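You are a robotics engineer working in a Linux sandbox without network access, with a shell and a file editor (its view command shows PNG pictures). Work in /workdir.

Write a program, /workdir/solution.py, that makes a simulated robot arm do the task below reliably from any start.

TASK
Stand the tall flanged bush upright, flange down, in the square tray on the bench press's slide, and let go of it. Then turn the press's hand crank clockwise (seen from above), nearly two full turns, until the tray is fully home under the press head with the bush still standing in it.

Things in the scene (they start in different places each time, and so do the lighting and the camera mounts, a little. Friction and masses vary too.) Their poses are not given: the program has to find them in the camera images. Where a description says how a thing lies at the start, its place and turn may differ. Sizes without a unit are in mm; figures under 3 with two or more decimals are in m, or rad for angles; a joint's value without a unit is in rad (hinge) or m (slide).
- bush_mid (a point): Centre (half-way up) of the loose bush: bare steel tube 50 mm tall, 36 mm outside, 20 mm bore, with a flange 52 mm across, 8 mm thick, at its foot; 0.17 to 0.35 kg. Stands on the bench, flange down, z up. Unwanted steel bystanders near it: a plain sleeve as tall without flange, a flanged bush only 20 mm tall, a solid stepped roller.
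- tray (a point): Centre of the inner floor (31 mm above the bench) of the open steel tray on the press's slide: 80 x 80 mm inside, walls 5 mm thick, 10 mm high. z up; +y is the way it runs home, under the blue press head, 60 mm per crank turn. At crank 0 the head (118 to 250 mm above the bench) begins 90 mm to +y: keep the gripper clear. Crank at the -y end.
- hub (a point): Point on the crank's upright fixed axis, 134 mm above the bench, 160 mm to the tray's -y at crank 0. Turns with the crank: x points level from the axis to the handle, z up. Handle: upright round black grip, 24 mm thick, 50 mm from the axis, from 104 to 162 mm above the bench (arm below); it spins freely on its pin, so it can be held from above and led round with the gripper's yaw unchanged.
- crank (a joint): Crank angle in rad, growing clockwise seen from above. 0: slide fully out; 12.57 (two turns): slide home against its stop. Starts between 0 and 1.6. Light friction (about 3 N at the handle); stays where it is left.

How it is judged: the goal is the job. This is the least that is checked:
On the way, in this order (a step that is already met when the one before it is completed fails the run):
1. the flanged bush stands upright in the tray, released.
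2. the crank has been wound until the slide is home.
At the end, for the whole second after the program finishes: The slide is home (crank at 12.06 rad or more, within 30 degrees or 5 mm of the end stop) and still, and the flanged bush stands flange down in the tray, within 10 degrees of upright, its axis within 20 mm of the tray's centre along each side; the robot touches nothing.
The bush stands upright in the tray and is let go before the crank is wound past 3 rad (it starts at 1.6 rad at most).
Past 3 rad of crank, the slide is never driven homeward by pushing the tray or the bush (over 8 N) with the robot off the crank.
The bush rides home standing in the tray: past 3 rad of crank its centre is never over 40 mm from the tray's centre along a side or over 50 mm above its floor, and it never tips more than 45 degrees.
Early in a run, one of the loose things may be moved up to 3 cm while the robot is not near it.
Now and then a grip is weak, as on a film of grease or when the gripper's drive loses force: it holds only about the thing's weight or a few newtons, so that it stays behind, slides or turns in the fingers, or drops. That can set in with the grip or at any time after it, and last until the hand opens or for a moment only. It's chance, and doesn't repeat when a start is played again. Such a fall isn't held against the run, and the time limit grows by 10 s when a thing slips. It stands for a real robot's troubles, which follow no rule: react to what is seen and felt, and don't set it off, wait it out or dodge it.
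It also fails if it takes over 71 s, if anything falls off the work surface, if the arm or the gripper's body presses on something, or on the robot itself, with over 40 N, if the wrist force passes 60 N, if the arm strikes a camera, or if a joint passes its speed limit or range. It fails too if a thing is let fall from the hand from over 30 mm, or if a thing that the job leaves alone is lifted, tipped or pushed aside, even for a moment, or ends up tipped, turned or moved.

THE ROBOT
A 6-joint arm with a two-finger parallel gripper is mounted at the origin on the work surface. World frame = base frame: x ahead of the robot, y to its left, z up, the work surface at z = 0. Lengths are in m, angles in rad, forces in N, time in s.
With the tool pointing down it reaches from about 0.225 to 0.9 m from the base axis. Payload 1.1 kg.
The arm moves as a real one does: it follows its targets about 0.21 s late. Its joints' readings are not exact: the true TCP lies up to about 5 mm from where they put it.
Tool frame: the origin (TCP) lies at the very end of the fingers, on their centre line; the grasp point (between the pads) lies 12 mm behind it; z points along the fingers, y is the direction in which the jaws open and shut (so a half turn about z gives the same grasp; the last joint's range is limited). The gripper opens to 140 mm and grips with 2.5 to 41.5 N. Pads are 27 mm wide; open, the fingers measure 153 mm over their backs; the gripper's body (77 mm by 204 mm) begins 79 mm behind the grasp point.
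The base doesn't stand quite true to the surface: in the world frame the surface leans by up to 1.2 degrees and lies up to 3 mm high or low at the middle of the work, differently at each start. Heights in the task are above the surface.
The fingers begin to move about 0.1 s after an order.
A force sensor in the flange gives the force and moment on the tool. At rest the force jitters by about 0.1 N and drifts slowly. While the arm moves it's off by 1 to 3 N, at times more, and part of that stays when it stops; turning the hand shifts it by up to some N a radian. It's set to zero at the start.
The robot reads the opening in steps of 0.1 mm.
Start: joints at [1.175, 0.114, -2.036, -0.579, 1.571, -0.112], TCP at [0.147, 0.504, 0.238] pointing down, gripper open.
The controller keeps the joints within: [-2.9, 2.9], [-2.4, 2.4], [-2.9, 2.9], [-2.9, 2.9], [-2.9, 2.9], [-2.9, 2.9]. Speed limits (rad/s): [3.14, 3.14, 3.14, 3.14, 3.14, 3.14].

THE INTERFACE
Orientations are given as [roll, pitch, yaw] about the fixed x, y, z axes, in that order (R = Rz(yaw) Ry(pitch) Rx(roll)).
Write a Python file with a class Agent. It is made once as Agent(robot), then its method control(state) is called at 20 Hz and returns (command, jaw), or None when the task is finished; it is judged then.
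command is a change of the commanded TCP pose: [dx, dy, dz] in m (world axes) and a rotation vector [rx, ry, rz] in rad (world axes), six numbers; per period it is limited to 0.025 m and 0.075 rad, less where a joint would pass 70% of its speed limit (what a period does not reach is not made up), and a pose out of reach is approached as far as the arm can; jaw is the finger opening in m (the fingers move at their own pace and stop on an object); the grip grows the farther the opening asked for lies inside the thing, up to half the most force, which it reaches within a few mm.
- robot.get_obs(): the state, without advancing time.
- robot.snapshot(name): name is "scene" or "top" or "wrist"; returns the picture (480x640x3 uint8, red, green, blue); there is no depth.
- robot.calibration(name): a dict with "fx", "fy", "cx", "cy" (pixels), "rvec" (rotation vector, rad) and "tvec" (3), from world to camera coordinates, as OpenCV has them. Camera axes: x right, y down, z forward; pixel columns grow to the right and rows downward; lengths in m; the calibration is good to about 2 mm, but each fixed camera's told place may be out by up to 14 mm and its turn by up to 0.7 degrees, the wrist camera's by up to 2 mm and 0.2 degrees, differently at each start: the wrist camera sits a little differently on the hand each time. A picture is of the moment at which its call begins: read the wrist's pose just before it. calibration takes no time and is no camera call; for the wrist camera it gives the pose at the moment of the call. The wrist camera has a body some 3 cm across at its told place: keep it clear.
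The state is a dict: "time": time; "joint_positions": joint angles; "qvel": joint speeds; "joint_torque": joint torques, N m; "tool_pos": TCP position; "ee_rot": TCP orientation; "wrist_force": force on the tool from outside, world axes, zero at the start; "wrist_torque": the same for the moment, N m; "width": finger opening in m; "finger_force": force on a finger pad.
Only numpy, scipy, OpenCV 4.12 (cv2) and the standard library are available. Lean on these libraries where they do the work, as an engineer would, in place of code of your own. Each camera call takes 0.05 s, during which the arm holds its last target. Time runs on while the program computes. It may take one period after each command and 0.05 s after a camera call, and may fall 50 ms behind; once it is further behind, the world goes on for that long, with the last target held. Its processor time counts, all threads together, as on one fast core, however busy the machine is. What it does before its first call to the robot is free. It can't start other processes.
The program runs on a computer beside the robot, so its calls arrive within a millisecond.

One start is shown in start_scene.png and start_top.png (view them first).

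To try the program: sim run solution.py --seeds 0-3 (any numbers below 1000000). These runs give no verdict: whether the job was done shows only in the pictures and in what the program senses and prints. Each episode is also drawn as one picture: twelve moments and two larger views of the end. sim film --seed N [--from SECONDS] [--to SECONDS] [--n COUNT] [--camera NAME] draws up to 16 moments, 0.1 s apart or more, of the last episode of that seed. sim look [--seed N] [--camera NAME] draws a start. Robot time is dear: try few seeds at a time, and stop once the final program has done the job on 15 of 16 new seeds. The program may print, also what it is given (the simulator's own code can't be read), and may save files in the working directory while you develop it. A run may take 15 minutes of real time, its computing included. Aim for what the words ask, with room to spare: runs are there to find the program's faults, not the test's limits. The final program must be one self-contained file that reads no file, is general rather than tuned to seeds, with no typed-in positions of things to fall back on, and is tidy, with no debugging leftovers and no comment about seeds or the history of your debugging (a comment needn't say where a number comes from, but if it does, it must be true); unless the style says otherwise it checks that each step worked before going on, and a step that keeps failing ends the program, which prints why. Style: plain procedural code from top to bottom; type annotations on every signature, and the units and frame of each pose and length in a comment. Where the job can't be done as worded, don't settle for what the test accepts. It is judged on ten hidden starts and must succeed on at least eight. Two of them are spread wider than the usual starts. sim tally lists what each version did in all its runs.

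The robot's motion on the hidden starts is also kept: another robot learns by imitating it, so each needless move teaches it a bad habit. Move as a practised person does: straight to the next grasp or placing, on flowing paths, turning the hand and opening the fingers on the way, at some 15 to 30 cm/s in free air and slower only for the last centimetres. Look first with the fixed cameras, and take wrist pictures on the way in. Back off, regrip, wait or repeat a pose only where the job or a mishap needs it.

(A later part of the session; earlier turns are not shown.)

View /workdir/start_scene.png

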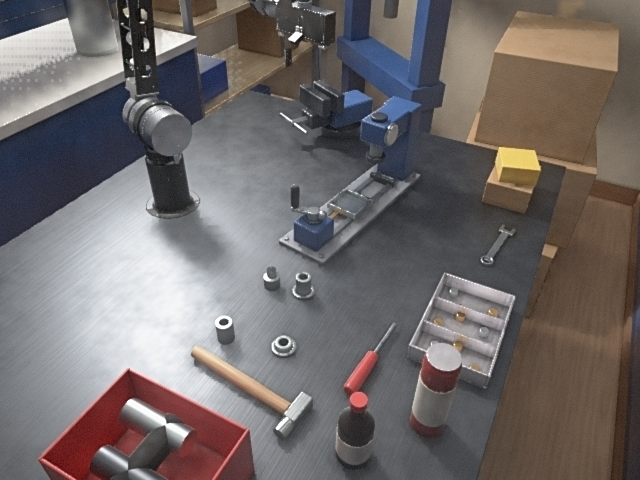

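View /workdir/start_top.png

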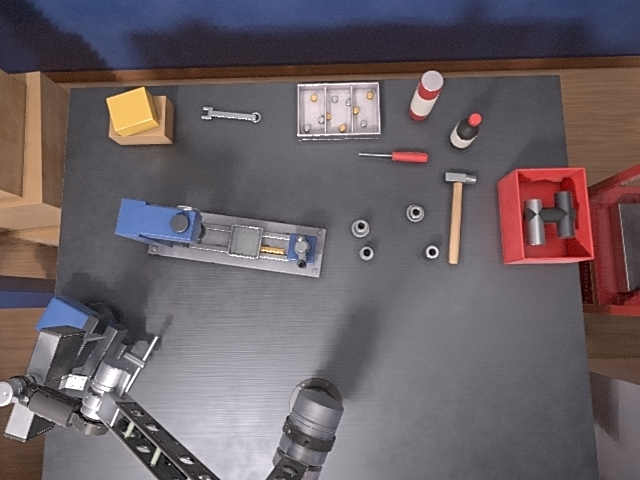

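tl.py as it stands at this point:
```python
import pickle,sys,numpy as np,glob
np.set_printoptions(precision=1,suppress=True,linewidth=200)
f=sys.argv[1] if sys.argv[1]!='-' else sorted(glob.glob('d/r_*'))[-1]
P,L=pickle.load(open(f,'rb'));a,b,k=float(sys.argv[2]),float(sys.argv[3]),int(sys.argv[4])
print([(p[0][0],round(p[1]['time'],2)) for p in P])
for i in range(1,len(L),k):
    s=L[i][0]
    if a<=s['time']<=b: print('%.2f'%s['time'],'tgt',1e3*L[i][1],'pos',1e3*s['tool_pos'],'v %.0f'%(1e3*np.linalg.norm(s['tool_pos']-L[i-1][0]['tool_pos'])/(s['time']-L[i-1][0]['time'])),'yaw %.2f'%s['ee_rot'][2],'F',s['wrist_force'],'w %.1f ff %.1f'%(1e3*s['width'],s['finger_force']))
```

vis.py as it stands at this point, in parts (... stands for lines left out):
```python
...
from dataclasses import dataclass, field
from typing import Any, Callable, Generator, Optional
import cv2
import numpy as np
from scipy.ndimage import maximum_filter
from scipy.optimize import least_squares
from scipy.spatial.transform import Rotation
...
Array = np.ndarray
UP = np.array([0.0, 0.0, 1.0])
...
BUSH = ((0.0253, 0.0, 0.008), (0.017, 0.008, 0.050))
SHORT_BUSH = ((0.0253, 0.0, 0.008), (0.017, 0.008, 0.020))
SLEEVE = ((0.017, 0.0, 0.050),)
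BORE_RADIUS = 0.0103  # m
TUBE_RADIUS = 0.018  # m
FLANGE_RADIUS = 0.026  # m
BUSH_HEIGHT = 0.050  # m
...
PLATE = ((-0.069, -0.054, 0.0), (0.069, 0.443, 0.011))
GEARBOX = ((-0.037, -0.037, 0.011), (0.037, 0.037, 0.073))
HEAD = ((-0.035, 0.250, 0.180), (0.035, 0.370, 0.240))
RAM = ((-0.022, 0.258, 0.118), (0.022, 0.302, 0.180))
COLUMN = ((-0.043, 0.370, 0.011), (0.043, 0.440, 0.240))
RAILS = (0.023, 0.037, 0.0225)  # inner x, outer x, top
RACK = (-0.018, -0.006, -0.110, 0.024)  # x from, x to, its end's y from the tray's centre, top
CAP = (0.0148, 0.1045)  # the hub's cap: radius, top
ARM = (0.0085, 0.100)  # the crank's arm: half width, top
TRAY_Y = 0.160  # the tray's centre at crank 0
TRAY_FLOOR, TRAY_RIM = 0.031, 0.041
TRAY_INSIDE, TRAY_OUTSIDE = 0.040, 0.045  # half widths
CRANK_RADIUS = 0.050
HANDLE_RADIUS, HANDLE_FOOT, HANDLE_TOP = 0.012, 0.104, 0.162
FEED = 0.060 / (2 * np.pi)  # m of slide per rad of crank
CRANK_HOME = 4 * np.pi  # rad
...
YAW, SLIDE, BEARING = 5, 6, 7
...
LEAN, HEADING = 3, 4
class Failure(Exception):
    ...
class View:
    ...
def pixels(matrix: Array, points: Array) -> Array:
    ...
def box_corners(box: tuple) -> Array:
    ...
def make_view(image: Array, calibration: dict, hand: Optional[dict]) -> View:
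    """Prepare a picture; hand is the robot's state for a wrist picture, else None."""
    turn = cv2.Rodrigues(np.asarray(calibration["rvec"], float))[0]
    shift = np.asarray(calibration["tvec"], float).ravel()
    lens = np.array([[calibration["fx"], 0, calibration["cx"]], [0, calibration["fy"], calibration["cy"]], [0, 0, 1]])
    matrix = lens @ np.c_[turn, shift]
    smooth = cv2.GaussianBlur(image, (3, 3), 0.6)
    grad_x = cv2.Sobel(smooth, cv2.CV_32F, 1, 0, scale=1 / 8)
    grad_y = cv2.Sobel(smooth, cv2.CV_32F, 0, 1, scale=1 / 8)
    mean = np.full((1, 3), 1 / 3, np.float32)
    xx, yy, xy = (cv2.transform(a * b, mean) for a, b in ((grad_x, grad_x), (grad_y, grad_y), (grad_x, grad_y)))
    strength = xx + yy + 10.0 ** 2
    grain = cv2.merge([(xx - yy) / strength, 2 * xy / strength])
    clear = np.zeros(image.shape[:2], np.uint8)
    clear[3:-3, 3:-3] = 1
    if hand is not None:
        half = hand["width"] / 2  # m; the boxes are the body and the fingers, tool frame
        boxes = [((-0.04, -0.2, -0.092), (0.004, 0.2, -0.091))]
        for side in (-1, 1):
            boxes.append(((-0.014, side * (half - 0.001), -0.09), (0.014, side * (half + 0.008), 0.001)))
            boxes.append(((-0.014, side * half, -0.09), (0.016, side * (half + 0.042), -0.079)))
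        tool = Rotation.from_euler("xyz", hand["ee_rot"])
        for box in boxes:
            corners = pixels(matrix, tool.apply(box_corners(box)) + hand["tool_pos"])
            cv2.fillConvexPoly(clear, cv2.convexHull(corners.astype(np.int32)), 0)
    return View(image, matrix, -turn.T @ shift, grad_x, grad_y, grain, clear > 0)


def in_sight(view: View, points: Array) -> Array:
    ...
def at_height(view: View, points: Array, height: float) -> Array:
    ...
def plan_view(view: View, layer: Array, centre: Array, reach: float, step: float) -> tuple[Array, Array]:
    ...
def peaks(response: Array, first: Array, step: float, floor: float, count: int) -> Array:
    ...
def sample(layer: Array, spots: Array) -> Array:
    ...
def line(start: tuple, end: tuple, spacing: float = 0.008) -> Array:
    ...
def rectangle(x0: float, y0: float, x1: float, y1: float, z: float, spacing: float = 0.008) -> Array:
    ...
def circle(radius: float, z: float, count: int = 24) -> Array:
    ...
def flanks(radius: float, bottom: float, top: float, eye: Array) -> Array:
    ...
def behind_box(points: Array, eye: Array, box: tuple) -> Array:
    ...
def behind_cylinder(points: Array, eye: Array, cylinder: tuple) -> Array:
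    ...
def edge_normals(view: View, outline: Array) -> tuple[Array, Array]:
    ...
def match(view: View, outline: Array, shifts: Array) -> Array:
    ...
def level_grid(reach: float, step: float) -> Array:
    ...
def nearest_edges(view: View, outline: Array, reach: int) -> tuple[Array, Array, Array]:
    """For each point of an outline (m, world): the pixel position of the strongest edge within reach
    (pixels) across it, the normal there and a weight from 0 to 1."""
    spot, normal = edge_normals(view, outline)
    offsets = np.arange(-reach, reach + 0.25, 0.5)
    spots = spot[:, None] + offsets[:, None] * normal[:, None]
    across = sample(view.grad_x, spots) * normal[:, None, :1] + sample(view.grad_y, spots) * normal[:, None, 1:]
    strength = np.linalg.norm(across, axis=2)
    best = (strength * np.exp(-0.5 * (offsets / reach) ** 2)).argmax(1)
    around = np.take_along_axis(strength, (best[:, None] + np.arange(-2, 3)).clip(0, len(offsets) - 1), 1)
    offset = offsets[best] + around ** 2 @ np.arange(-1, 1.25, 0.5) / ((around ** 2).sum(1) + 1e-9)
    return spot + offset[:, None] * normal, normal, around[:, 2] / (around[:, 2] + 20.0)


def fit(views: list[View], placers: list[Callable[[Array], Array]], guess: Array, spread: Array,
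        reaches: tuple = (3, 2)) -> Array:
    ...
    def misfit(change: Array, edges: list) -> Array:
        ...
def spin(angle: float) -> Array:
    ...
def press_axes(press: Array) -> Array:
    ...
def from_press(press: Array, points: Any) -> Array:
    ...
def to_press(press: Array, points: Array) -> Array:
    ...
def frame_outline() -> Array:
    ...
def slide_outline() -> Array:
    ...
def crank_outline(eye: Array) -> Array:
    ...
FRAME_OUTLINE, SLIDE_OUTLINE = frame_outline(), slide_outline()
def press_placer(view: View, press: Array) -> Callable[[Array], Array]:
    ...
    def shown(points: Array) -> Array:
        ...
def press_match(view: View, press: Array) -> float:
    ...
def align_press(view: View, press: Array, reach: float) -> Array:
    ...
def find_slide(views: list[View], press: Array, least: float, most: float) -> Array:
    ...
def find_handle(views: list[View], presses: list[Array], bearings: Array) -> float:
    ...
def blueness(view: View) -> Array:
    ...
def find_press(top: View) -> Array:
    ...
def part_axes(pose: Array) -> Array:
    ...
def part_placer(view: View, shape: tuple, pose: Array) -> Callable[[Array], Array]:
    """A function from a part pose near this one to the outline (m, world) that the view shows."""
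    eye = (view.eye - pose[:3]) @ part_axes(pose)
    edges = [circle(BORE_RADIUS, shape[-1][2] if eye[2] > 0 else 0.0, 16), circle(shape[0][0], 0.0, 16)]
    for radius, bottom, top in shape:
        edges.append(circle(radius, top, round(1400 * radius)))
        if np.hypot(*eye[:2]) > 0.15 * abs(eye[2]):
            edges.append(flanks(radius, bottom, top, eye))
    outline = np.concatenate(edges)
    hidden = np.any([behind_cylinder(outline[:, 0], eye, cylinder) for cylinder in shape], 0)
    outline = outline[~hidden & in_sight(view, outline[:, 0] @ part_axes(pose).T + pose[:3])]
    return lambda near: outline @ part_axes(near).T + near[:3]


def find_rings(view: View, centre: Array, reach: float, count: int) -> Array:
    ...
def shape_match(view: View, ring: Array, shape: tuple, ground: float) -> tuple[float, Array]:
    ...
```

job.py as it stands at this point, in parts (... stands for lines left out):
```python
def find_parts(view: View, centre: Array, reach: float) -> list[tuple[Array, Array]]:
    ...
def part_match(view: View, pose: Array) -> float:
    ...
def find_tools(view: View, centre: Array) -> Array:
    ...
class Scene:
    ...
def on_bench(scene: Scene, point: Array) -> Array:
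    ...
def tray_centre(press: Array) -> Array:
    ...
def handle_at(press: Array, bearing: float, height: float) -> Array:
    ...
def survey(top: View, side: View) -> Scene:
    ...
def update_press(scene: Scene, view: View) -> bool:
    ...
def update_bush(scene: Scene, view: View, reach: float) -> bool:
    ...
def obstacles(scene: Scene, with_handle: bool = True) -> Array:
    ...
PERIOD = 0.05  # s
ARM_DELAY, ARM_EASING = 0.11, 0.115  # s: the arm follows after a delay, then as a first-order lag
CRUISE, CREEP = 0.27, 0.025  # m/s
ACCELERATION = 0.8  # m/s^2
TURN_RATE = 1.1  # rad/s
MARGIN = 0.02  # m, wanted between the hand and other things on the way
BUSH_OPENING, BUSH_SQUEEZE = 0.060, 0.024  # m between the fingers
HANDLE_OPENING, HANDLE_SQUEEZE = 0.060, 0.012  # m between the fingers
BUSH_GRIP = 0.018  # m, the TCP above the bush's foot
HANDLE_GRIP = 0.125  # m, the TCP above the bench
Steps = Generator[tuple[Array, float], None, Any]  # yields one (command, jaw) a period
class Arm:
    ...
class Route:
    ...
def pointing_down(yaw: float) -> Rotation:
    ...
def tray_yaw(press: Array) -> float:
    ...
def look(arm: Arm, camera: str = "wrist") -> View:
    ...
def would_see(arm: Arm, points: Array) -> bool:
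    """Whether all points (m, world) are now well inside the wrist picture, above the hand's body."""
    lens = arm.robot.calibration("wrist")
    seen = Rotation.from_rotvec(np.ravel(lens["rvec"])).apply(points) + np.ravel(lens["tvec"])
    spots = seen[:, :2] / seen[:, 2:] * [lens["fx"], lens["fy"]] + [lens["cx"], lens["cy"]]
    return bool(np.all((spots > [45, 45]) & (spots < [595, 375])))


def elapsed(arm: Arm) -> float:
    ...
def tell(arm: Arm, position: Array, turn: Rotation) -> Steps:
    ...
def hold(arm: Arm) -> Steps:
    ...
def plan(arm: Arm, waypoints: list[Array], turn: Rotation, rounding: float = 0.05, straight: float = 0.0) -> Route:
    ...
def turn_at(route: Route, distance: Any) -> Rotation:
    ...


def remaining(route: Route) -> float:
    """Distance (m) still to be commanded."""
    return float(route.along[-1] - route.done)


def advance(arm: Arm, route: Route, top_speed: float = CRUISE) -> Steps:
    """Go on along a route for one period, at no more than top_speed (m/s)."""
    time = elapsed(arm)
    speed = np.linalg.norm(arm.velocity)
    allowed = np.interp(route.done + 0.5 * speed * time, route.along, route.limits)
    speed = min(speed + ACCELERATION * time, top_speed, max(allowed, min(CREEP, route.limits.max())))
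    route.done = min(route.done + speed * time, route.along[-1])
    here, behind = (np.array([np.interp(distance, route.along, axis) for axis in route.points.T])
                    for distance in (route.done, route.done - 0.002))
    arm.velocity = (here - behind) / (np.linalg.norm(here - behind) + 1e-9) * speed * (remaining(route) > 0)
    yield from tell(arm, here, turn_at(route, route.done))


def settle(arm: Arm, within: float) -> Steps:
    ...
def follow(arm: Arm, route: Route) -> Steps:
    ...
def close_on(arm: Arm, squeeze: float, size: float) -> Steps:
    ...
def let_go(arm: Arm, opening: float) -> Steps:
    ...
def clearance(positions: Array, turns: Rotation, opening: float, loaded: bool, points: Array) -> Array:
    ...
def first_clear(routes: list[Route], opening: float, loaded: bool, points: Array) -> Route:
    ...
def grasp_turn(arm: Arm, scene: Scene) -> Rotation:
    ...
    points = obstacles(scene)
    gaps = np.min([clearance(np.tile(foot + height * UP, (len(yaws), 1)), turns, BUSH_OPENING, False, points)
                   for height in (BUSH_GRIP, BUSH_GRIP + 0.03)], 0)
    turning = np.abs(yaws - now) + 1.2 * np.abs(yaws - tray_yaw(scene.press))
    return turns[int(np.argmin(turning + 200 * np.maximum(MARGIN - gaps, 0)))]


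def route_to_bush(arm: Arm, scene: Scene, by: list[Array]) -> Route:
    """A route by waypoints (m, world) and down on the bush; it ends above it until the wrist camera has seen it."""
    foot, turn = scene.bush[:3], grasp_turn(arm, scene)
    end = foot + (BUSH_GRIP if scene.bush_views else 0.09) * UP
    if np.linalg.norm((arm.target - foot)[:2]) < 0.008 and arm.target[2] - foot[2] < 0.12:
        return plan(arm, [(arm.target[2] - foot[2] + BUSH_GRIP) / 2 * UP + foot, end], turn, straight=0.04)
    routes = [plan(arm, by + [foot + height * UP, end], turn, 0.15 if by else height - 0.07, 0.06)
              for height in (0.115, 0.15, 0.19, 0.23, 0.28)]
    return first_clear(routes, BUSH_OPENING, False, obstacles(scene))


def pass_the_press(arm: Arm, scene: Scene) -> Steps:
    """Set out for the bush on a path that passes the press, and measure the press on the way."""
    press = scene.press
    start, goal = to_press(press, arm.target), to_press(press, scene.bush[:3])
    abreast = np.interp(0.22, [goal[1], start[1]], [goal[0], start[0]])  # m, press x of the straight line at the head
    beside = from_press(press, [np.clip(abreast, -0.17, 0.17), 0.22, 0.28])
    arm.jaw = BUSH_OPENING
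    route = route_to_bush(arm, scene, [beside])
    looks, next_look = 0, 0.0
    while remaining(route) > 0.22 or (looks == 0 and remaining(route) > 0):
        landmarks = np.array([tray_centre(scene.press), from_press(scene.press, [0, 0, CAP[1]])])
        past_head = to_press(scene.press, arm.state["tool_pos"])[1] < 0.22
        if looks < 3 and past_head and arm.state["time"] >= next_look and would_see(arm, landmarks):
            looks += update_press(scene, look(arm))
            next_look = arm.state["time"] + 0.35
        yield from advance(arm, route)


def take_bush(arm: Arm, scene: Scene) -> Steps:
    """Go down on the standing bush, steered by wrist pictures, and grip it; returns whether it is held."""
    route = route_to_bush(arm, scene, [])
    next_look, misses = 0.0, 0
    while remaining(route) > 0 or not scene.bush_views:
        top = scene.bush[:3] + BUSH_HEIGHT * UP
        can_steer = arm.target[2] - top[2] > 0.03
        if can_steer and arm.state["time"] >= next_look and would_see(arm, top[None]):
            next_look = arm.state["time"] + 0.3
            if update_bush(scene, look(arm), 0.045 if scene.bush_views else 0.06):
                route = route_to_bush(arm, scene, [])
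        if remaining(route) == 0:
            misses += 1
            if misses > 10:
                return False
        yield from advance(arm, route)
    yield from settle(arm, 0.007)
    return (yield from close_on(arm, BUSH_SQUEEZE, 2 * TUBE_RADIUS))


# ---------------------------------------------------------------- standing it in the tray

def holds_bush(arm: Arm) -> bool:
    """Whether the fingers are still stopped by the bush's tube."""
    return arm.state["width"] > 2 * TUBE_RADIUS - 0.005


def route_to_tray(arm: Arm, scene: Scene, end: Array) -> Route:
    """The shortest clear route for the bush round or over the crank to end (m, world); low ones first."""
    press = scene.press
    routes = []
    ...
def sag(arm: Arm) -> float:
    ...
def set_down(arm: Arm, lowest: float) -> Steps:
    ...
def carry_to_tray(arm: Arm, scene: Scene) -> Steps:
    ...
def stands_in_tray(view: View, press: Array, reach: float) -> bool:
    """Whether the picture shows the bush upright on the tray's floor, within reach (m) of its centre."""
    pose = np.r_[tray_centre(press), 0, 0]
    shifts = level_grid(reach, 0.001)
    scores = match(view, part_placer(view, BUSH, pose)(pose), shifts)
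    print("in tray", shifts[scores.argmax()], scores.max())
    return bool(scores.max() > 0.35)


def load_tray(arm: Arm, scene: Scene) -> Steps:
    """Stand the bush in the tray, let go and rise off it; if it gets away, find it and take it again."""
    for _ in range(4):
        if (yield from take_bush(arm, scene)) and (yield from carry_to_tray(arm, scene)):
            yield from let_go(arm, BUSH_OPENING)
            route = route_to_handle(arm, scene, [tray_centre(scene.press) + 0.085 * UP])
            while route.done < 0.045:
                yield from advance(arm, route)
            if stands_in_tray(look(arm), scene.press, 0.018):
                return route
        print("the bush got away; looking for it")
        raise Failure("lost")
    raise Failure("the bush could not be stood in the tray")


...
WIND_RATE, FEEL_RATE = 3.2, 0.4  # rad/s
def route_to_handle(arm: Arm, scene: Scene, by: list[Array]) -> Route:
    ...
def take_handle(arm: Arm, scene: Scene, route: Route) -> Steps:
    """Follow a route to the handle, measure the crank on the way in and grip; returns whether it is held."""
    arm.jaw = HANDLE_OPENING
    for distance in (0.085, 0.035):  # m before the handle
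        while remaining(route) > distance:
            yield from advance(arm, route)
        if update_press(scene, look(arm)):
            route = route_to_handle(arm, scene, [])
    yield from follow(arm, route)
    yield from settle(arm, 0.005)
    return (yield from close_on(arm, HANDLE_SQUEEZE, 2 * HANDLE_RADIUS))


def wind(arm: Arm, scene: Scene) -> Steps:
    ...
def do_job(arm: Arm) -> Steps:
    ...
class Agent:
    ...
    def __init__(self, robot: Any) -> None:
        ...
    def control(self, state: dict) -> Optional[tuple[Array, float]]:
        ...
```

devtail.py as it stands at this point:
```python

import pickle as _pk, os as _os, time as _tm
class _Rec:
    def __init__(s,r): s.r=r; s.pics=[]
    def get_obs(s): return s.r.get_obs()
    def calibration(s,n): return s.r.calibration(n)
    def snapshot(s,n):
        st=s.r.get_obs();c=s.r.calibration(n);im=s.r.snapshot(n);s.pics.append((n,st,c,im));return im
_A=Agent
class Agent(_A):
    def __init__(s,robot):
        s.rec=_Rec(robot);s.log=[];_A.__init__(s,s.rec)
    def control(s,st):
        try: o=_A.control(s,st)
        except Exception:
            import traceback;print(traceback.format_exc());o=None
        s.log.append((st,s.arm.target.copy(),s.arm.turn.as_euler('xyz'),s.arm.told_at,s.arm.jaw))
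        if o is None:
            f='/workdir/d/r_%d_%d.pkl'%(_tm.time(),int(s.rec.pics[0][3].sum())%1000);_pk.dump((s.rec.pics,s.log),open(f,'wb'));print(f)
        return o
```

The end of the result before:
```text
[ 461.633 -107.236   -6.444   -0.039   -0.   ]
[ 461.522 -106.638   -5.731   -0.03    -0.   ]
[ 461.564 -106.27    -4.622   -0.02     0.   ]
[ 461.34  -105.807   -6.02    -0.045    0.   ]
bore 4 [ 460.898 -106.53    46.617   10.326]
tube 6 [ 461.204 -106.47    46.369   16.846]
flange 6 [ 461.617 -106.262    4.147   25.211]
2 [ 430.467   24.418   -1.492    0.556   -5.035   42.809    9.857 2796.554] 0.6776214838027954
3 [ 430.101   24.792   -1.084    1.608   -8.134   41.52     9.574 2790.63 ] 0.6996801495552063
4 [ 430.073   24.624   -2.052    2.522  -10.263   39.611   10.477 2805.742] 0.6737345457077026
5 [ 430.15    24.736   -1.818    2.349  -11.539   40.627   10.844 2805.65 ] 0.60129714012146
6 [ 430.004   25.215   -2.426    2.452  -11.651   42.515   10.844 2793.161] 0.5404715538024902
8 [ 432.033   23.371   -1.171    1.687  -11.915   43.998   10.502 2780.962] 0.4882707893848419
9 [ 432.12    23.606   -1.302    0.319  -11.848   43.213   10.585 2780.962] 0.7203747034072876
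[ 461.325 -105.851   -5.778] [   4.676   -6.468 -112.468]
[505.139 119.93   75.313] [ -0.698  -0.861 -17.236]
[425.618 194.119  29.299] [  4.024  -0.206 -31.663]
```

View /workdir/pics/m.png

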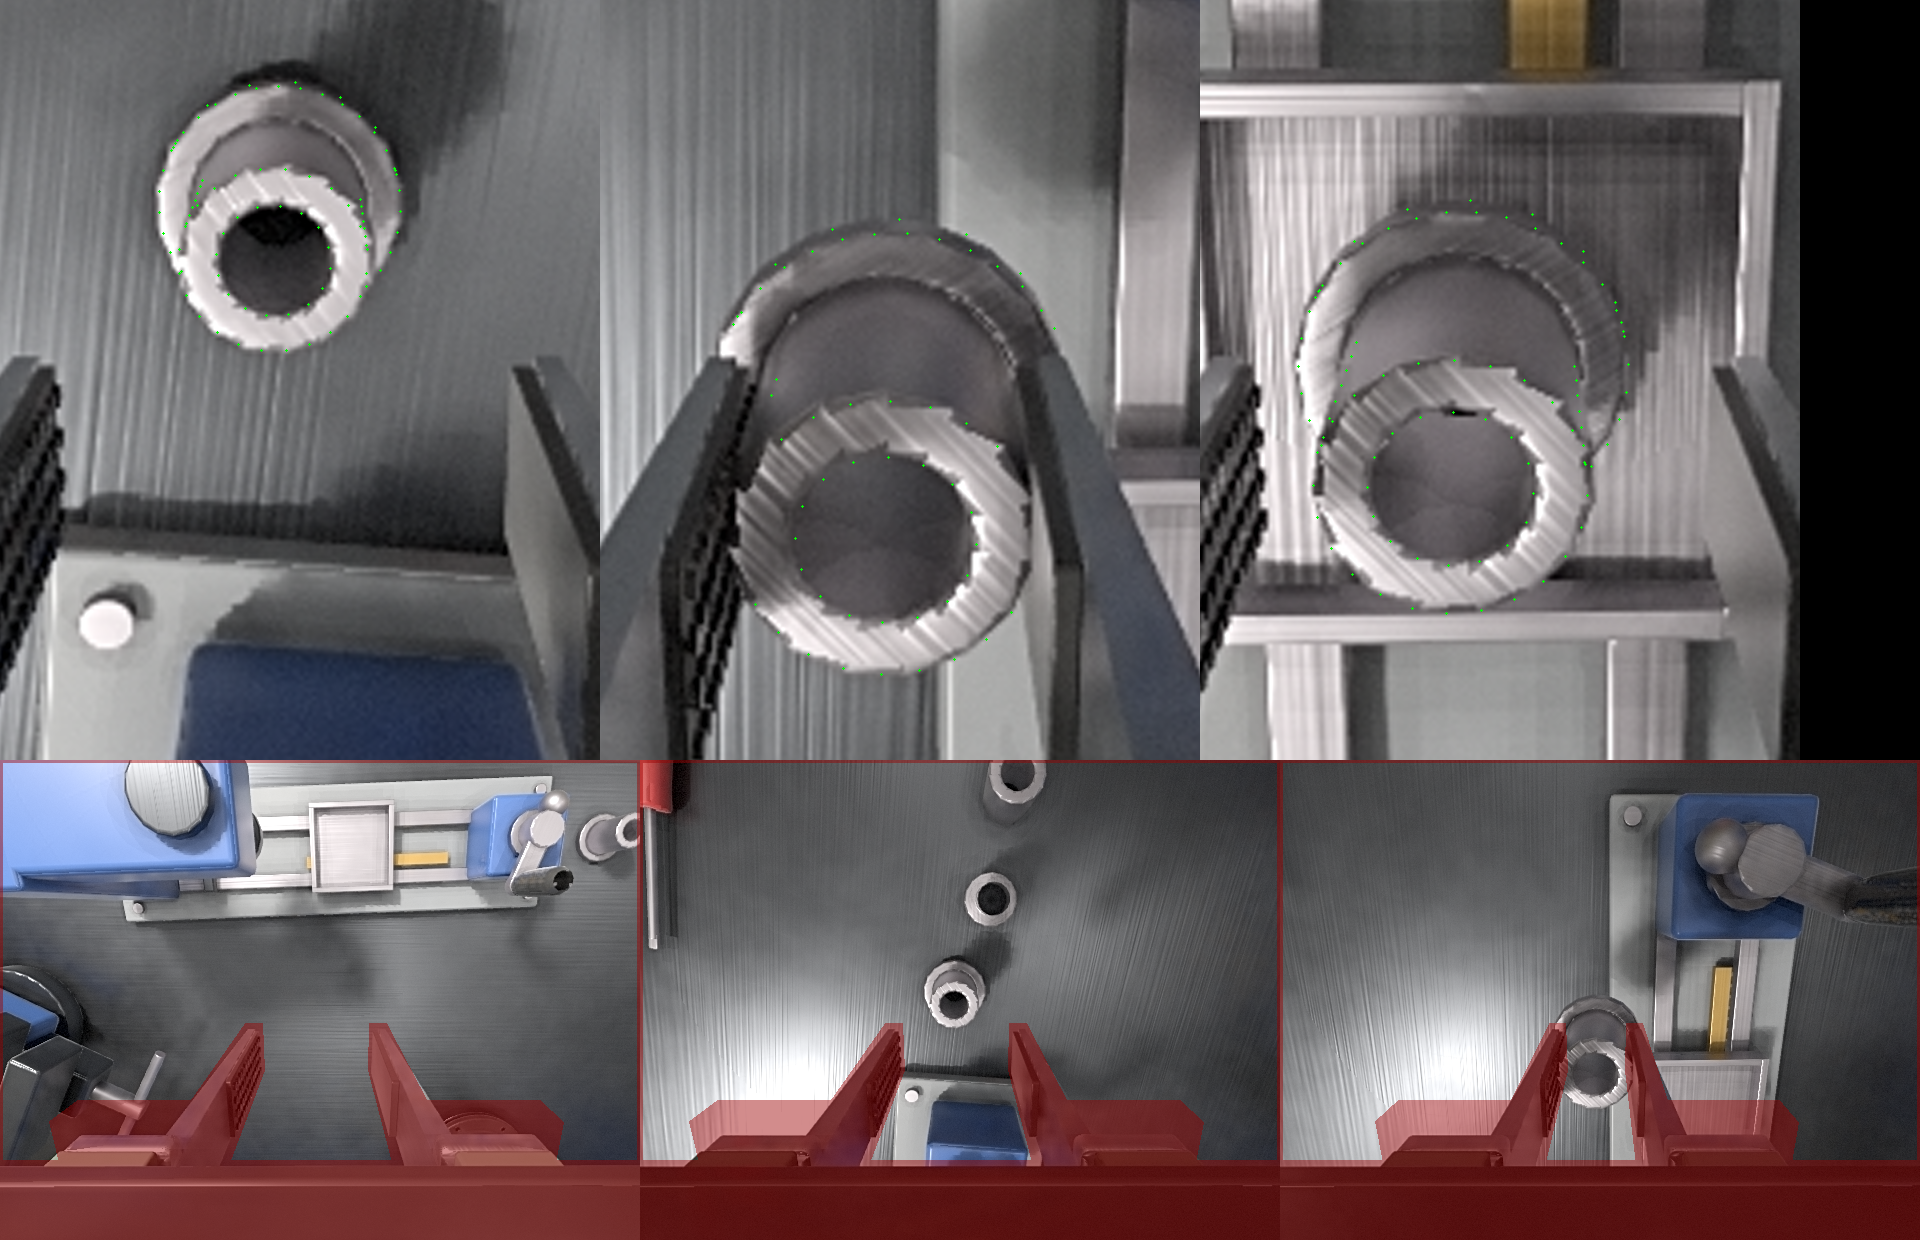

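```bash
cd /workdir; python3 - <<'E'
s=open('vis.py').read()
s=s.replace("(0.016, side * (half + 0.042), -0.079)","(0.006, side * (half + 0.042), -0.079)")
s=s.replace(""", 16), circle(shape[0][0], 0.0, 16)]""",""", 16)]""").replace("edges.append(circle(radius, top, round(1400 * radius)))","edges += [circle(radius, top, round(1400 * radius)), circle(radius, bottom, 16)]")
s=s.replace('''    spot, normal = edge_normals(view, outline)
    offsets =''','''    spot, normal = edge_normals(view, outline)
    if len(outline) == 0:
        return spot, normal, np.zeros(0)
    offsets =''')
open('vis.py','w').write(s)
s=open('job.py').read()
a=s.index("def route_to_bush");b=s.index("def pass_the_press")
s=s[:a]+'''def route_to_bush(arm: Arm, scene: Scene, by: list[Array]) -> Route:
    """The lowest clear route by waypoints (m, world) and down on the standing bush."""
    foot, turn = scene.bush[:3], grasp_turn(arm, scene)
    routes = [plan(arm, by + [foot + height * UP, foot + BUSH_GRIP * UP], turn, 0.15 if by else height - 0.07, 0.06)
              for height in (0.115, 0.15, 0.19, 0.23, 0.28)]
    return first_clear(routes, BUSH_OPENING, False, obstacles(scene))


'''+s[b:]
a=s.index("def take_bush");b=s.index("# ---------------------------------------------------------------- standing it")
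s=s[:a]+'''def take_bush(arm: Arm, scene: Scene) -> Steps:
    """Go down on the standing bush, steered by wrist pictures, and grip it; returns whether it is held."""
    route = route_to_bush(arm, scene, [])
    next_look, misses = 0.0, 0
    while remaining(route) > 0:
        if remaining(route) > 0.07 and arm.state["time"] >= next_look and would_see(arm, scene.bush[:3] + BUSH_HEIGHT * UP):
            next_look = arm.state["time"] + 0.3
            if update_bush(scene, look(arm), 0.045 if scene.bush_views else 0.06):
                end = scene.bush[:3] + BUSH_GRIP * UP
                if np.linalg.norm(end - route.points[-1]) > 0.012 or remaining(route) > 0.17:
                    route = route_to_bush(arm, scene, [])
                else:
                    bend(route, end, 0.05)
            else:
                misses += 1
        if scene.bush_views or remaining(route) > 0.11:
            yield from advance(arm, route)
        elif misses < 5 and arm.state["time"] < next_look + 3.0:
            yield from hold(arm)
        else:
            return False
    yield from settle(arm, 0.007)
    return (yield from close_on(arm, BUSH_SQUEEZE, 2 * TUBE_RADIUS))


'''+s[b:]
s=s.replace('''def advance(''','''def bend(route: Route, end: Array, straight: float) -> None:
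    """Ease what is left of a route over to a new end (m, world), before its last straight (m)."""
    share = np.clip((route.along - route.done) / max(remaining(route) - straight, 0.02), 0, 1)
    route.points += np.outer(share ** 2 * (3 - 2 * share), end - route.points[-1])


def advance(''')
s=s.replace("(points) + np.ravel","(np.atleast_2d(points)) + np.ravel")
s=s.replace("while route.done < 0.045:","while arm.state['tool_pos'][2] < tray_centre(scene.press)[2] + 0.055:").replace("scores.max() > 0.35)","scores.max() > 0.25)")
s=s.replace("""        if update_press(scene, look(arm)):
            route = route_to_handle(arm, scene, [])""","""        if update_press(scene, look(arm)):
            bend(route, handle_at(scene.press, scene.press[BEARING], HANDLE_GRIP), 0.02)""")
open('job.py','w').write(s)
s=open('devtail.py').read()
s=s.replace("        if o is None:\n","        if o is None:\n            for n in ('top','scene','wrist'): s.rec.snapshot(n)\n")
open('devtail.py','w').write(s)
E
cat vis.py job.py devtail.py > dev.py; sim run dev.py --seeds 3; python3 tl.py - 2.4 4.2 2; python3 tl.py - 6.5 9.5 2
```

```text
seed 3: ran (15.42 s, 0.07 s of it while the program computed)
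  peaks (forces smoothed over 0.04 s; joint_speed as a share of its limit): {'wrist_N': 44.79, 'joint_speed': 0.28}
  printed:
    sag [ 0.    -0.003  0.002] 0.4793336
    in tray [0.003 0.    0.   ] 0.47119865
    press [ 4.3170e-01  2.4400e-02 -2.5000e-03  3.8000e-03 -1.5600e-02  4.2000e-02
      1.0300e-02  2.8018e+00] 222.3987060348821
    W 8.87 turned 0.03/11.49 rate 0.00 r 50.6 Fr 0.0 Ft 0.0 Fz 0.0 w 22.6 ff 20.7 c [  0.  -0. 125.]
    W 8.92 turned 0.03/11.49 rate 0.40 r 50.6 Fr 0.0 Ft -0.1 Fz 0.2 w 22.6 ff 20.7 c [  0.  -0. 125.]
    W 8.97 turned 0.03/11.49 rate 0.80 r 50.7 Fr -0.6 Ft 0.5 Fz -0.1 w 22.6 ff 20.7 c [ -0.   0. 125.]
    W 9.02 turned 0.03/11.49 rate 1.20 r 50.7 Fr -3.2 Ft 1.9 Fz -2.1 w 22.6 ff 20.7 c [  0.  -0. 125.]
    W 9.07 turned 0.07/11.49 rate 1.60 r 50.8 Fr -3.0 Ft 1.5 Fz -3.2 w 22.6 ff 20.7 c [ 1.000e-01 -1.000e-01  1.249e+02]
    W 9.12 turned 0.12/11.49 rate 2.00 r 50.9 Fr -1.8 Ft 2.0 Fz -1.6 w 22.6 ff 20.7 c [ 2.000e-01 -1.000e-01  1.248e+02]
    W 9.17 turned 0.21/11.49 rate 2.40 r 50.9 Fr -0.5 Ft 1.3 Fz 0.3 w 22.6 ff 20.7 c [ 3.000e-01 -1.000e-01  1.247e+02]
    W 9.22 turned 0.31/11.49 rate 2.80 r 50.8 Fr 0.5 Ft 0.7 Fz 0.1 w 22.6 ff 20.7 c [ 3.000e-01 -1.000e-01  1.247e+02]
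    W 9.27 turned 0.44/11.49 rate 3.20 r 50.7 Fr 0.8 Ft 0.1 Fz -1.4 w 22.6 ff 20.7 c [ 3.000e-01 -1.000e-01  1.247e+02]
    W 9.32 turned 0.58/11.49 rate 3.20 r 50.5 Fr 0.0 Ft -0.7 Fz -2.7 w 22.6 ff 20.7 c [ 3.000e-01 -1.000e-01  1.247e+02]
    W 9.37 turned 0.74/11.49 rate 3.20 r 50.4 Fr 0.1 Ft -2.4 Fz -4.5 w 22.6 ff 20.7 c [ 3.000e-01 -1.000e-01  1.246e+02]
    W 9.42 turned 0.91/11.49 rate 3.20 r 50.2 Fr -0.5 Ft -3.5 Fz -5.5 w 22.6 ff 20.7 c [ 3.000e-01 -1.000e-01  1.244e+02]
    W 9.47 turned 1.08/11.49 rate 3.20 r 50.1 Fr -1.9 Ft -4.7 Fz -5.8 w 22.6 ff 20.7 c [ 3.000e-01 -1.000e-01  1.242e+02]
    W 9.52 turned 1.24/11.49 rate 3.20 r 50.0 Fr -1.9 Ft -5.7 Fz -5.8 w 22.6 ff 20.7 c [  0.3  -0.2 123.9]
    W 9.57 turned 1.41/11.49 rate 3.20 r 50.0 Fr -3.7 Ft -6.5 Fz -4.7 w 22.6 ff 20.7 c [  0.3  -0.3 123.7]
    W 9.62 turned 1.57/11.49 rate 3.20 r 50.1 Fr -4.4 Ft -5.8 Fz -2.9 w 22.6 ff 20.7 c [  0.3  -0.4 123.5]
    W 9.67 turned 1.73/11.49 rate 3.20 r 50.1 Fr -5.0 Ft -6.0 Fz -0.4 w 22.6 ff 20.6 c [  0.2  -0.6 123.4]
    W 9.72 turned 1.90/11.49 rate 3.20 r 50.2 Fr -5.5 Ft -5.5 Fz 1.9 w 22.6 ff 20.6 c [ 1.000e-01 -8.000e-01  1.234e+02]
    W 9.77 turned 2.06/11.49 rate 3.20 r 50.4 Fr -5.5 Ft -4.3 Fz 5.2 w 22.6 ff 20.6 c [ -0.   -0.9 123.5]
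    W 9.82 turned 2.21/11.49 rate 3.20 r 50.5 Fr -6.2 Ft -3.4 Fz 7.3 w 22.6 ff 20.6 c [ -0.2  -1.1 123.7]
    W 9.87 turned 2.37/11.49 rate 3.20 r 50.6 Fr -6.6 Ft -2.1 Fz 8.9 w 22.6 ff 20.6 c [ -0.4  -1.2 124. ]
    W 9.92 turned 2.51/11.49 rate 3.20 r 50.7 Fr -6.2 Ft -0.9 Fz 9.6 w 22.6 ff 20.7 c [ -0.6  -1.3 124.3]
    W 9.97 turned 2.66/11.49 rate 3.20 r 50.7 Fr -4.5 Ft -0.5 Fz 6.7 w 22.6 ff 20.6 c [ -0.9  -1.4 124.7]
    W 10.02 turned 2.80/11.49 rate 3.20 r 50.6 Fr -2.6 Ft 2.8 Fz 4.2 w 22.6 ff 20.6 c [ -1.   -1.4 125. ]
    W 10.07 turned 2.95/11.49 rate 3.20 r 50.5 Fr -1.6 Ft 4.3 Fz 3.3 w 22.6 ff 20.7 c [ -1.1  -1.4 125.1]
    W 10.12 turned 3.10/11.49 rate 3.20 r 50.2 Fr 2.1 Ft 5.2 Fz -2.0 w 22.6 ff 20.7 c [ -1.2  -1.4 125.3]
    W 10.17 turned 3.25/11.49 rate 3.20 r 49.8 Fr 5.5 Ft 7.1 Fz -7.3 w 22.6 ff 20.7 c [ -1.1  -1.4 125.2]
    W 10.22 turned 3.42/11.49 rate 3.20 r 49.2 Fr 7.3 Ft 8.2 Fz -10.3 w 22.6 ff 20.7 c [ -0.9  -1.5 124.9]
    W 10.27 turned 3.58/11.49 rate 3.20 r 48.7 Fr 8.2 Ft 9.8 Fz -11.5 w 22.6 ff 20.7 c [ -0.7  -1.7 124.5]
    W 10.32 turned 3.75/11.49 rate 3.20 r 48.1 Fr 6.5 Ft 10.7 Fz -12.3 w 22.6 ff 20.7 c [ -0.5  -1.9 124. ]
    W 10.37 turned 3.91/11.49 rate 3.20 r 47.8 Fr 3.1 Ft 11.8 Fz -12.6 w 22.6 ff 20.7 c [ -0.3  -2.2 123.5]
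    W 10.42 turned 4.07/11.49 rate 3.20 r 47.6 Fr 2.5 Ft 12.5 Fz -12.4 w 22.6 ff 20.7 c [ -0.3  -2.3 123. ]
    W 10.47 turned 4.23/11.49 rate 3.20 r 47.4 Fr 1.3 Ft 13.8 Fz -11.9 w 22.6 ff 20.7 c [ -0.3  -2.4 122.5]
    W 10.52 turned 4.39/11.49 rate 3.20 r 47.4 Fr -0.3 Ft 14.7 Fz -11.2 w 22.6 ff 20.7 c [ -0.3  -2.4 122.1]
    W 10.57 turned 4.54/11.49 rate 3.20 r 47.5 Fr -1.0 Ft 15.0 Fz -10.9 w 22.6 ff 20.7 c [ -0.3  -2.4 121.6]
    W 10.62 turned 4.70/11.49 rate 3.20 r 47.7 Fr -0.9 Ft 15.5 Fz -10.2 w 22.6 ff 20.7 c [ -0.3  -2.4 121.2]
    W 10.67 turned 4.84/11.49 rate 3.20 r 47.9 Fr -1.4 Ft 15.1 Fz -8.5 w 22.6 ff 20.7 c [ -0.3  -2.3 120.8]
    W 10.72 turned 4.99/11.49 rate 3.20 r 48.2 Fr -0.7 Ft 15.3 Fz -5.8 w 22.6 ff 20.7 c [ -0.2  -2.3 120.4]
    W 10.77 turned 5.13/11.49 rate 3.20 r 48.4 Fr 3.5 Ft 14.3 Fz -0.8 w 22.6 ff 20.7 c [ -0.2  -2.3 120.2]
    W 10.82 turned 5.27/11.49 rate 3.20 r 48.4 Fr 8.2 Ft 13.8 Fz 6.6 w 22.6 ff 20.7 c [ -0.3  -2.4 120.2]
    W 10.87 turned 5.42/11.49 rate 3.20 r 48.3 Fr 16.1 Ft 14.3 Fz 16.6 w 22.6 ff 20.7 c [ -0.6  -2.6 120.4]
    W 10.92 turned 5.58/11.49 rate 3.20 r 47.7 Fr 17.6 Ft 13.8 Fz 17.5 w 22.8 ff 20.7 c [ -1.1  -2.9 121.1]
    W 10.97 turned 5.77/11.49 rate 3.20 r 47.4 Fr 17.0 Ft 12.7 Fz 18.1 w 22.8 ff 20.6 c [ -1.8  -3.1 121.8]
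    W 11.02 turned 5.96/11.49 rate 3.20 r 47.6 Fr 16.5 Ft 11.7 Fz 19.3 w 22.8 ff 20.6 c [ -2.4  -3.3 122.5]
    W 11.07 turned 6.15/11.49 rate 3.20 r 48.3 Fr 15.3 Ft 9.2 Fz 20.2 w 22.8 ff 20.6 c [ -3.1  -3.2 123.3]
    W 11.12 turned 6.34/11.49 rate 3.20 r 49.0 Fr 12.3 Ft 6.7 Fz 15.7 w 22.8 ff 20.6 c [ -3.7  -3.1 124.1]
    W 11.17 turned 6.52/11.49 rate 3.20 r 49.8 Fr 7.6 Ft 4.1 Fz 5.2 w 22.8 ff 20.6 c [ -4.1  -2.9 124.7]
    W 11.22 turned 6.67/11.49 rate 3.20 r 50.6 Fr 4.7 Ft 2.6 Fz 0.4 w 22.8 ff 20.7 c [ -4.4  -2.8 124.9]
    W 11.27 turned 6.83/11.49 rate 3.20 r 51.4 Fr 4.7 Ft 0.8 Fz -5.3 w 22.8 ff 20.7 c [ -4.5  -2.6 124.9]
    W 11.32 turned 6.97/11.49 rate 3.20 r 52.1 Fr 5.9 Ft -0.2 Fz -7.4 w 22.8 ff 20.7 c [ -4.6  -2.5 124.7]
    W 11.37 turned 7.12/11.49 rate 3.20 r 52.8 Fr 7.6 Ft -2.4 Fz -8.0 w 22.8 ff 20.7 c [ -4.7  -2.3 124.4]
    W 11.42 turned 7.27/11.49 rate 3.20 r 53.2 Fr 9.8 Ft -3.1 Fz -10.4 w 22.8 ff 20.8 c [ -4.9  -2.  124.1]
    W 11.47 turned 7.43/11.49 rate 3.20 r 53.6 Fr 12.4 Ft -2.8 Fz -12.7 w 22.8 ff 20.8 c [ -5.   -1.6 123.7]
    W 11.52 turned 7.58/11.49 rate 3.20 r 53.7 Fr 14.8 Ft -4.3 Fz -14.4 w 22.8 ff 20.8 c [ -5.   -1.1 123.2]
    W 11.57 turned 7.73/11.49 rate 3.20 r 53.8 Fr 16.1 Ft -3.7 Fz -16.0 w 22.8 ff 20.8 c [ -5.   -0.5 122.6]
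    W 11.62 turned 7.89/11.49 rate 3.20 r 53.6 Fr 16.9 Ft -5.3 Fz -17.6 w 22.8 ff 20.8 c [-4.90e+00  1.00e-01  1.22e+02]
    W 11.67 turned 8.05/11.49 rate 3.20 r 53.4 Fr 17.8 Ft -5.1 Fz -19.0 w 22.8 ff 20.8 c [ -4.6   0.7 121.3]
    W 11.72 turned 8.21/11.49 rate 3.20 r 53.0 Fr 19.3 Ft -3.6 Fz -18.9 w 22.8 ff 20.7 c [ -4.3   1.3 120.5]
    W 11.77 turned 8.37/11.49 rate 3.20 r 52.6 Fr 18.9 Ft -3.7 Fz -18.2 w 22.8 ff 20.7 c [ -3.8   1.9 119.8]
    W 11.82 turned 8.54/11.49 rate 3.20 r 52.1 Fr 18.2 Ft -2.4 Fz -17.1 w 22.8 ff 20.7 c [ -3.2   2.4 119. ]
    W 11.87 turned 8.71/11.49 rate 3.20 r 51.6 Fr 17.5 Ft -1.5 Fz -12.3 w 22.6 ff 20.7 c [ -2.6   2.8 118.3]
    W 11.92 turned 8.88/11.49 rate 3.20 r 51.1 Fr 12.7 Ft 0.0 Fz -4.2 w 22.6 ff 20.7 c [ -2.    3.  117.9]
    W 11.97 turned 9.05/11.49 rate 3.20 r 50.8 Fr 6.1 Ft 1.3 Fz 2.5 w 22.6 ff 20.7 c [ -1.5   3.1 117.7]
    W 12.02 turned 9.21/11.49 rate 3.20 r 50.8 Fr -0.1 Ft 2.6 Fz 8.1 w 22.6 ff 20.7 c [ -1.2   3.1 117.8]
    W 12.07 turned 9.35/11.49 rate 3.20 r 51.0 Fr -4.9 Ft 3.4 Fz 14.1 w 22.8 ff 20.7 c [ -1.2   3.1 118.1]
    W 12.12 turned 9.49/11.49 rate 3.20 r 51.2 Fr -4.5 Ft 6.3 Fz 14.9 w 22.6 ff 20.7 c [ -1.4   3.2 118.7]
    W 12.17 turned 9.63/11.49 rate 3.20 r 51.1 Fr -0.9 Ft 7.5 Fz 8.6 w 22.6 ff 20.7 c [ -1.6   3.3 119.3]
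    W 12.22 turned 9.78/11.49 rate 3.20 r 51.0 Fr 2.6 Ft 8.3 Fz 2.4 w 22.6 ff 20.7 c [ -1.6   3.3 119.6]
    W 12.27 turned 9.94/11.49 rate 3.20 r 50.6 Fr 5.8 Ft 11.1 Fz -3.0 w 22.6 ff 20.7 c [ -1.5   3.2 119.7]
    W 12.32 turned 10.10/11.49 rate 3.14 r 50.2 Fr 6.7 Ft 11.9 Fz -7.2 w 22.6 ff 20.7 c [ -1.4   3.  119.6]
    W 12.37 turned 10.27/11.49 rate 2.83 r 49.7 Fr 7.0 Ft 12.9 Fz -9.2 w 22.6 ff 20.7 c [ -1.2   2.8 119.3]
    W 12.42 turned 10.43/11.49 rate 2.55 r 49.3 Fr 6.0 Ft 14.3 Fz -10.0 w 22.6 ff 20.8 c [ -1.1   2.6 118.9]
    W 12.47 turned 10.57/11.49 rate 2.26 r 49.0 Fr 4.6 Ft 13.8 Fz -10.0 w 22.6 ff 20.8 c [ -1.1   2.3 118.5]
    W 12.52 turned 10.70/11.49 rate 1.98 r 48.8 Fr 3.2 Ft 14.4 Fz -8.5 w 22.6 ff 20.8 c [ -1.1   2.1 118.1]
    W 12.57 turned 10.81/11.49 rate 1.71 r 48.6 Fr 1.7 Ft 15.2 Fz -7.6 w 22.6 ff 20.7 c [ -1.1   2.  117.8]
    W 12.62 turned 10.90/11.49 rate 1.43 r 48.6 Fr 0.8 Ft 14.8 Fz -6.8 w 22.6 ff 20.7 c [ -1.1   1.9 117.5]
    W 12.67 turned 10.98/11.49 rate 1.17 r 48.6 Fr -1.4 Ft 14.0 Fz -5.0 w 22.6 ff 20.7 c [ -1.1   1.9 117.2]
    W 12.72 turned 11.04/11.49 rate 0.91 r 48.6 Fr -1.9 Ft 13.6 Fz -3.6 w 22.6 ff 20.7 c [ -1.1   2.  117. ]
    W 12.77 turned 11.08/11.49 rate 0.66 r 48.7 Fr -1.1 Ft 13.6 Fz -2.2 w 22.6 ff 20.7 c [ -1.1   2.  116.9]
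    W 12.82 turned 11.12/11.49 rate 0.43 r 48.8 Fr -1.1 Ft 13.0 Fz -1.1 w 22.6 ff 20.7 c [ -1.    2.1 116.8]
    W 12.87 turned 11.14/11.49 rate 0.40 r 48.8 Fr -0.8 Ft 13.0 Fz -0.1 w 22.6 ff 20.7 c [ -1.    2.1 116.7]
    W 12.92 turned 11.16/11.49 rate 0.40 r 48.8 Fr -0.7 Ft 13.7 Fz 0.4 w 22.6 ff 20.7 c [ -1.    2.1 116.7]
    W 12.97 turned 11.17/11.49 rate 0.40 r 48.8 Fr 0.1 Ft 13.8 Fz 0.8 w 22.6 ff 20.7 c [ -1.    2.2 116.8]
    W 13.02 turned 11.18/11.49 rate 0.40 r 48.8 Fr 0.4 Ft 13.5 Fz 1.6 w 22.6 ff 20.7 c [ -1.    2.2 116.8]
    W 13.07 turned 11.20/11.49 rate 0.40 r 48.8 Fr 0.8 Ft 13.2 Fz 1.8 w 22.6 ff 20.7 c [ -1.    2.1 116.9]
    True 238.9941075930126
    /workdir/d/r_1799222123_315.pkl
seed 3 drawn, picture: /workdir/pics/film_15_3.png
1 run
[('t', 0.0), ('s', 0.05), ('w', 1.62), ('w', 1.97), ('w', 2.32), ('w', 2.47), ('w', 2.77), ('w', 5.67), ('w', 7.52), ('w', 7.77), ('w', 7.92), ('t', 13.97), ('s', 14.02), ('w', 14.07)]
2.47 tgt [412.9 -40.  170.7] pos [379.5  29.  203.4] v 235 yaw -0.74 F [-1.3 -2.6 -0.1] w 60.0 ff 0.0
2.62 tgt [426.3 -59.7 154.8] pos [395.   -3.3 189.4] v 248 yaw -0.88 F [-2.  -2.4 -1.5] w 60.0 ff 0.0
2.72 tgt [439.2 -77.2 138.9] pos [407.4 -25.5 178.2] v 285 yaw -0.98 F [-0.3 -2.8 -0.6] w 60.0 ff 0.0
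2.87 tgt [455.2 -98.6 108.5] pos [425.8 -55.6 156.5] v 271 yaw -1.14 F [-0.8 -4.  -1.2] w 60.0 ff 0.0
2.97 tgt [ 460.4 -105.5   82.6] pos [437.4 -72.1 142. ] v 260 yaw -1.23 F [-1.2 -3.9 -0.7] w 60.0 ff 0.0
3.07 tgt [ 461.1 -106.6   55.6] pos [449.1 -87.6 121.6] v 285 yaw -1.34 F [-2.3 -4.6  0.9] w 60.0 ff 0.0
3.17 tgt [ 461.1 -106.6   34.1] pos [456.3 -97.8  96.6] v 277 yaw -1.43 F [-1.7 -3.2 -0.4] w 60.0 ff 0.0
3.27 tgt [ 461.1 -106.6   20.6] pos [ 460.4 -103.1   71.4] v 256 yaw -1.48 F [-1.6 -3.3 -0.8] w 60.0 ff 0.0
3.37 tgt [ 461.1 -106.6   15.6] pos [ 461.2 -105.    48.6] v 216 yaw -1.51 F [-2.4 -3.6 -1.8] w 60.0 ff 0.0
3.47 tgt [ 461.1 -106.6   14.2] pos [ 460.9 -105.5   32. ] v 148 yaw -1.52 F [-2.  -3.  -1.1] w 60.0 ff 0.0
3.57 tgt [ 461.1 -106.6   14.2] pos [ 460.9 -105.6   22.6] v 77 yaw -1.53 F [-2.7 -2.6 -0.4] w 60.0 ff 0.0
3.67 tgt [ 461.1 -106.6   14.2] pos [ 461.4 -105.9   18.6] v 30 yaw -1.53 F [-2.5 -3.2 -0.6] w 60.0 ff 0.0
3.77 tgt [ 461.1 -106.6   14.2] pos [ 461.8 -106.    17.2] v 12 yaw -1.53 F [-1.9 -2.7 -0.4] w 55.3 ff 0.0
3.87 tgt [ 461.1 -106.6   14.2] pos [ 461.9 -106.1   16.5] v 7 yaw -1.53 F [-2.6 -2.7 -0.4] w 36.4 ff 0.0
3.97 tgt [ 461.2 -106.6   16.2] pos [ 462.2 -106.3   16.4] v 4 yaw -1.53 F [-3.3 -2.2  4.6] w 34.6 ff 20.7
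4.07 tgt [ 461.2 -106.6   26.2] pos [ 462.3 -106.3   16.4] v 0 yaw -1.53 F [-2.9 -2.5  5.3] w 34.6 ff 20.7
4.17 tgt [ 461.2 -106.6   44.2] pos [ 460.8 -105.7   16.8] v 27 yaw -1.53 F [-1.5 -2.7 -3.6] w 34.6 ff 20.7
[('t', 0.0), ('s', 0.05), ('w', 1.62), ('w', 1.97), ('w', 2.32), ('w', 2.47), ('w', 2.77), ('w', 5.67), ('w', 7.52), ('w', 7.77), ('w', 7.92), ('t', 13.97), ('s', 14.02), ('w', 14.07)]
6.52 tgt [422.7 194.2  46.5] pos [423.6 194.2  54.3] v 28 yaw -1.53 F [-2.3 -3.1 -2.4] w 34.6 ff 20.7
6.62 tgt [422.7 194.2  44. ] pos [423.5 194.5  51.6] v 27 yaw -1.53 F [-1.5 -2.6 -1.7] w 34.6 ff 20.7
6.72 tgt [422.7 194.2  41.5] pos [423.4 194.7  48.9] v 27 yaw -1.53 F [-2.  -2.8 -2.3] w 34.6 ff 20.7
6.82 tgt [422.7 194.2  48.2] pos [425.3 195.5  48.1] v 25 yaw -1.53 F [-5.7 -4.5 17.1] w 34.4 ff 20.7
6.92 tgt [422.7 194.2  48.2] pos [425.7 195.6  48.2] v 4 yaw -1.53 F [-1.2 -2.8  4.7] w 34.4 ff 20.7
7.02 tgt [422.7 194.2  50.2] pos [423.8 195.   47.6] v 13 yaw -1.53 F [-2.1 -3.5 -0.2] w 48.0 ff 0.0
7.12 tgt [422.7 194.2  60.2] pos [423.4 194.9  48.4] v 9 yaw -1.53 F [-1.7 -3.4 -0.7] w 58.5 ff 0.0
7.22 tgt [422.7 194.2  78.2] pos [422.4 194.6  50.6] v 33 yaw -1.53 F [-1.3 -3.1 -1.7] w 59.8 ff 0.0
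7.32 tgt [421.4 191.3  98.6] pos [421.4 194.3  57.9] v 92 yaw -1.53 F [-2.5 -3.2 -1.7] w 60.0 ff 0.0
7.42 tgt [416.5 180.9 112.8] pos [421.6 194.4  72.3] v 159 yaw -1.53 F [-2.  -2.9 -1.7] w 60.0 ff 0.0
7.52 tgt [402.7 151.  124. ] pos [421.  192.4  89.9] v 179 yaw -1.53 F [-0.9 -2.2 -1.8] w 60.0 ff 0.0
7.67 tgt [390.7 124.8 129.4] pos [417.  180.3 111.6] v 162 yaw -1.53 F [-1.6 -1.9  0.3] w 60.0 ff 0.0
7.77 tgt [381.2  88.2 131. ] pos [408.3 161.3 120.6] v 249 yaw -1.52 F [-1.9 -3.1 -0.6] w 60.0 ff 0.0
7.92 tgt [381.3  54.3 125.1] pos [394.5 128.2 129.8] v 229 yaw -1.53 F [-2.5 -2.1  0.5] w 60.0 ff 0.0
8.07 tgt [381.8  42.9 122.7] pos [385.8  92.3 131. ] v 232 yaw -1.53 F [-2.1 -2.8 -0.3] w 60.0 ff 0.0
8.17 tgt [382.   39.4 122. ] pos [383.9  70.7 128.5] v 209 yaw -1.53 F [-2.1 -4.  -0.7] w 60.0 ff 0.0
8.27 tgt [382.   38.5 121.8] pos [383.   55.3 126.2] v 136 yaw -1.53 F [-2.2 -3.1  0.1] w 60.0 ff 0.0
8.37 tgt [382.   38.5 121.8] pos [382.8  46.7 124.7] v 73 yaw -1.53 F [-2.1 -3.5 -0.1] w 60.0 ff 0.0
8.47 tgt [382.   38.5 121.8] pos [382.6  42.7 123.7] v 33 yaw -1.53 F [-2.1 -3.  -0.6] w 60.0 ff 0.0
8.57 tgt [382.   38.5 121.8] pos [382.5  41.  123.1] v 14 yaw -1.53 F [-1.8 -2.6 -1.1] w 60.0 ff 0.0
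8.67 tgt [382.   38.5 121.8] pos [382.4  40.2 122.9] v 7 yaw -1.53 F [-1.9 -2.5 -0.7] w 46.5 ff 0.0
8.77 tgt [382.   38.5 121.8] pos [382.3  39.8 122.7] v 4 yaw -1.53 F [-2.1 -2.3 -0.7] w 25.8 ff 0.1
8.87 tgt [383.   41.7 121.9] pos [381.8  40.  122.5] v 2 yaw -1.53 F [-12.8  -0.7  13.7] w 22.6 ff 20.7
8.97 tgt [386.9  50.4 122. ] pos [381.8  40.  122.5] v 0 yaw -1.53 F [-12.4  -1.4  13.6] w 22.6 ff 20.7
9.07 tgt [395.2  61.4 121.9] pos [382.4  41.9 122.6] v 34 yaw -1.53 F [-10.5  -3.1  10.4] w 22.6 ff 20.7
9.17 tgt [409.6  72.1 122.1] pos [385.6  48.3 122.7] v 84 yaw -1.53 F [-13.   -2.   13.9] w 22.6 ff 20.7
9.27 tgt [427.9  77.  122.4] pos [392.5  57.8 122.8] v 128 yaw -1.53 F [-13.4  -0.2  12.2] w 22.6 ff 20.7
9.37 tgt [444.8  75.  122.4] pos [404.6  67.2 123.2] v 161 yaw -1.53 F [-10.6   0.6   9.1] w 22.6 ff 20.7
9.47 tgt [460.2  67.6 122.1] pos [420.3  72.9 123.5] v 167 yaw -1.53 F [-7.7 -1.6  7.8] w 22.6 ff 20.7
```

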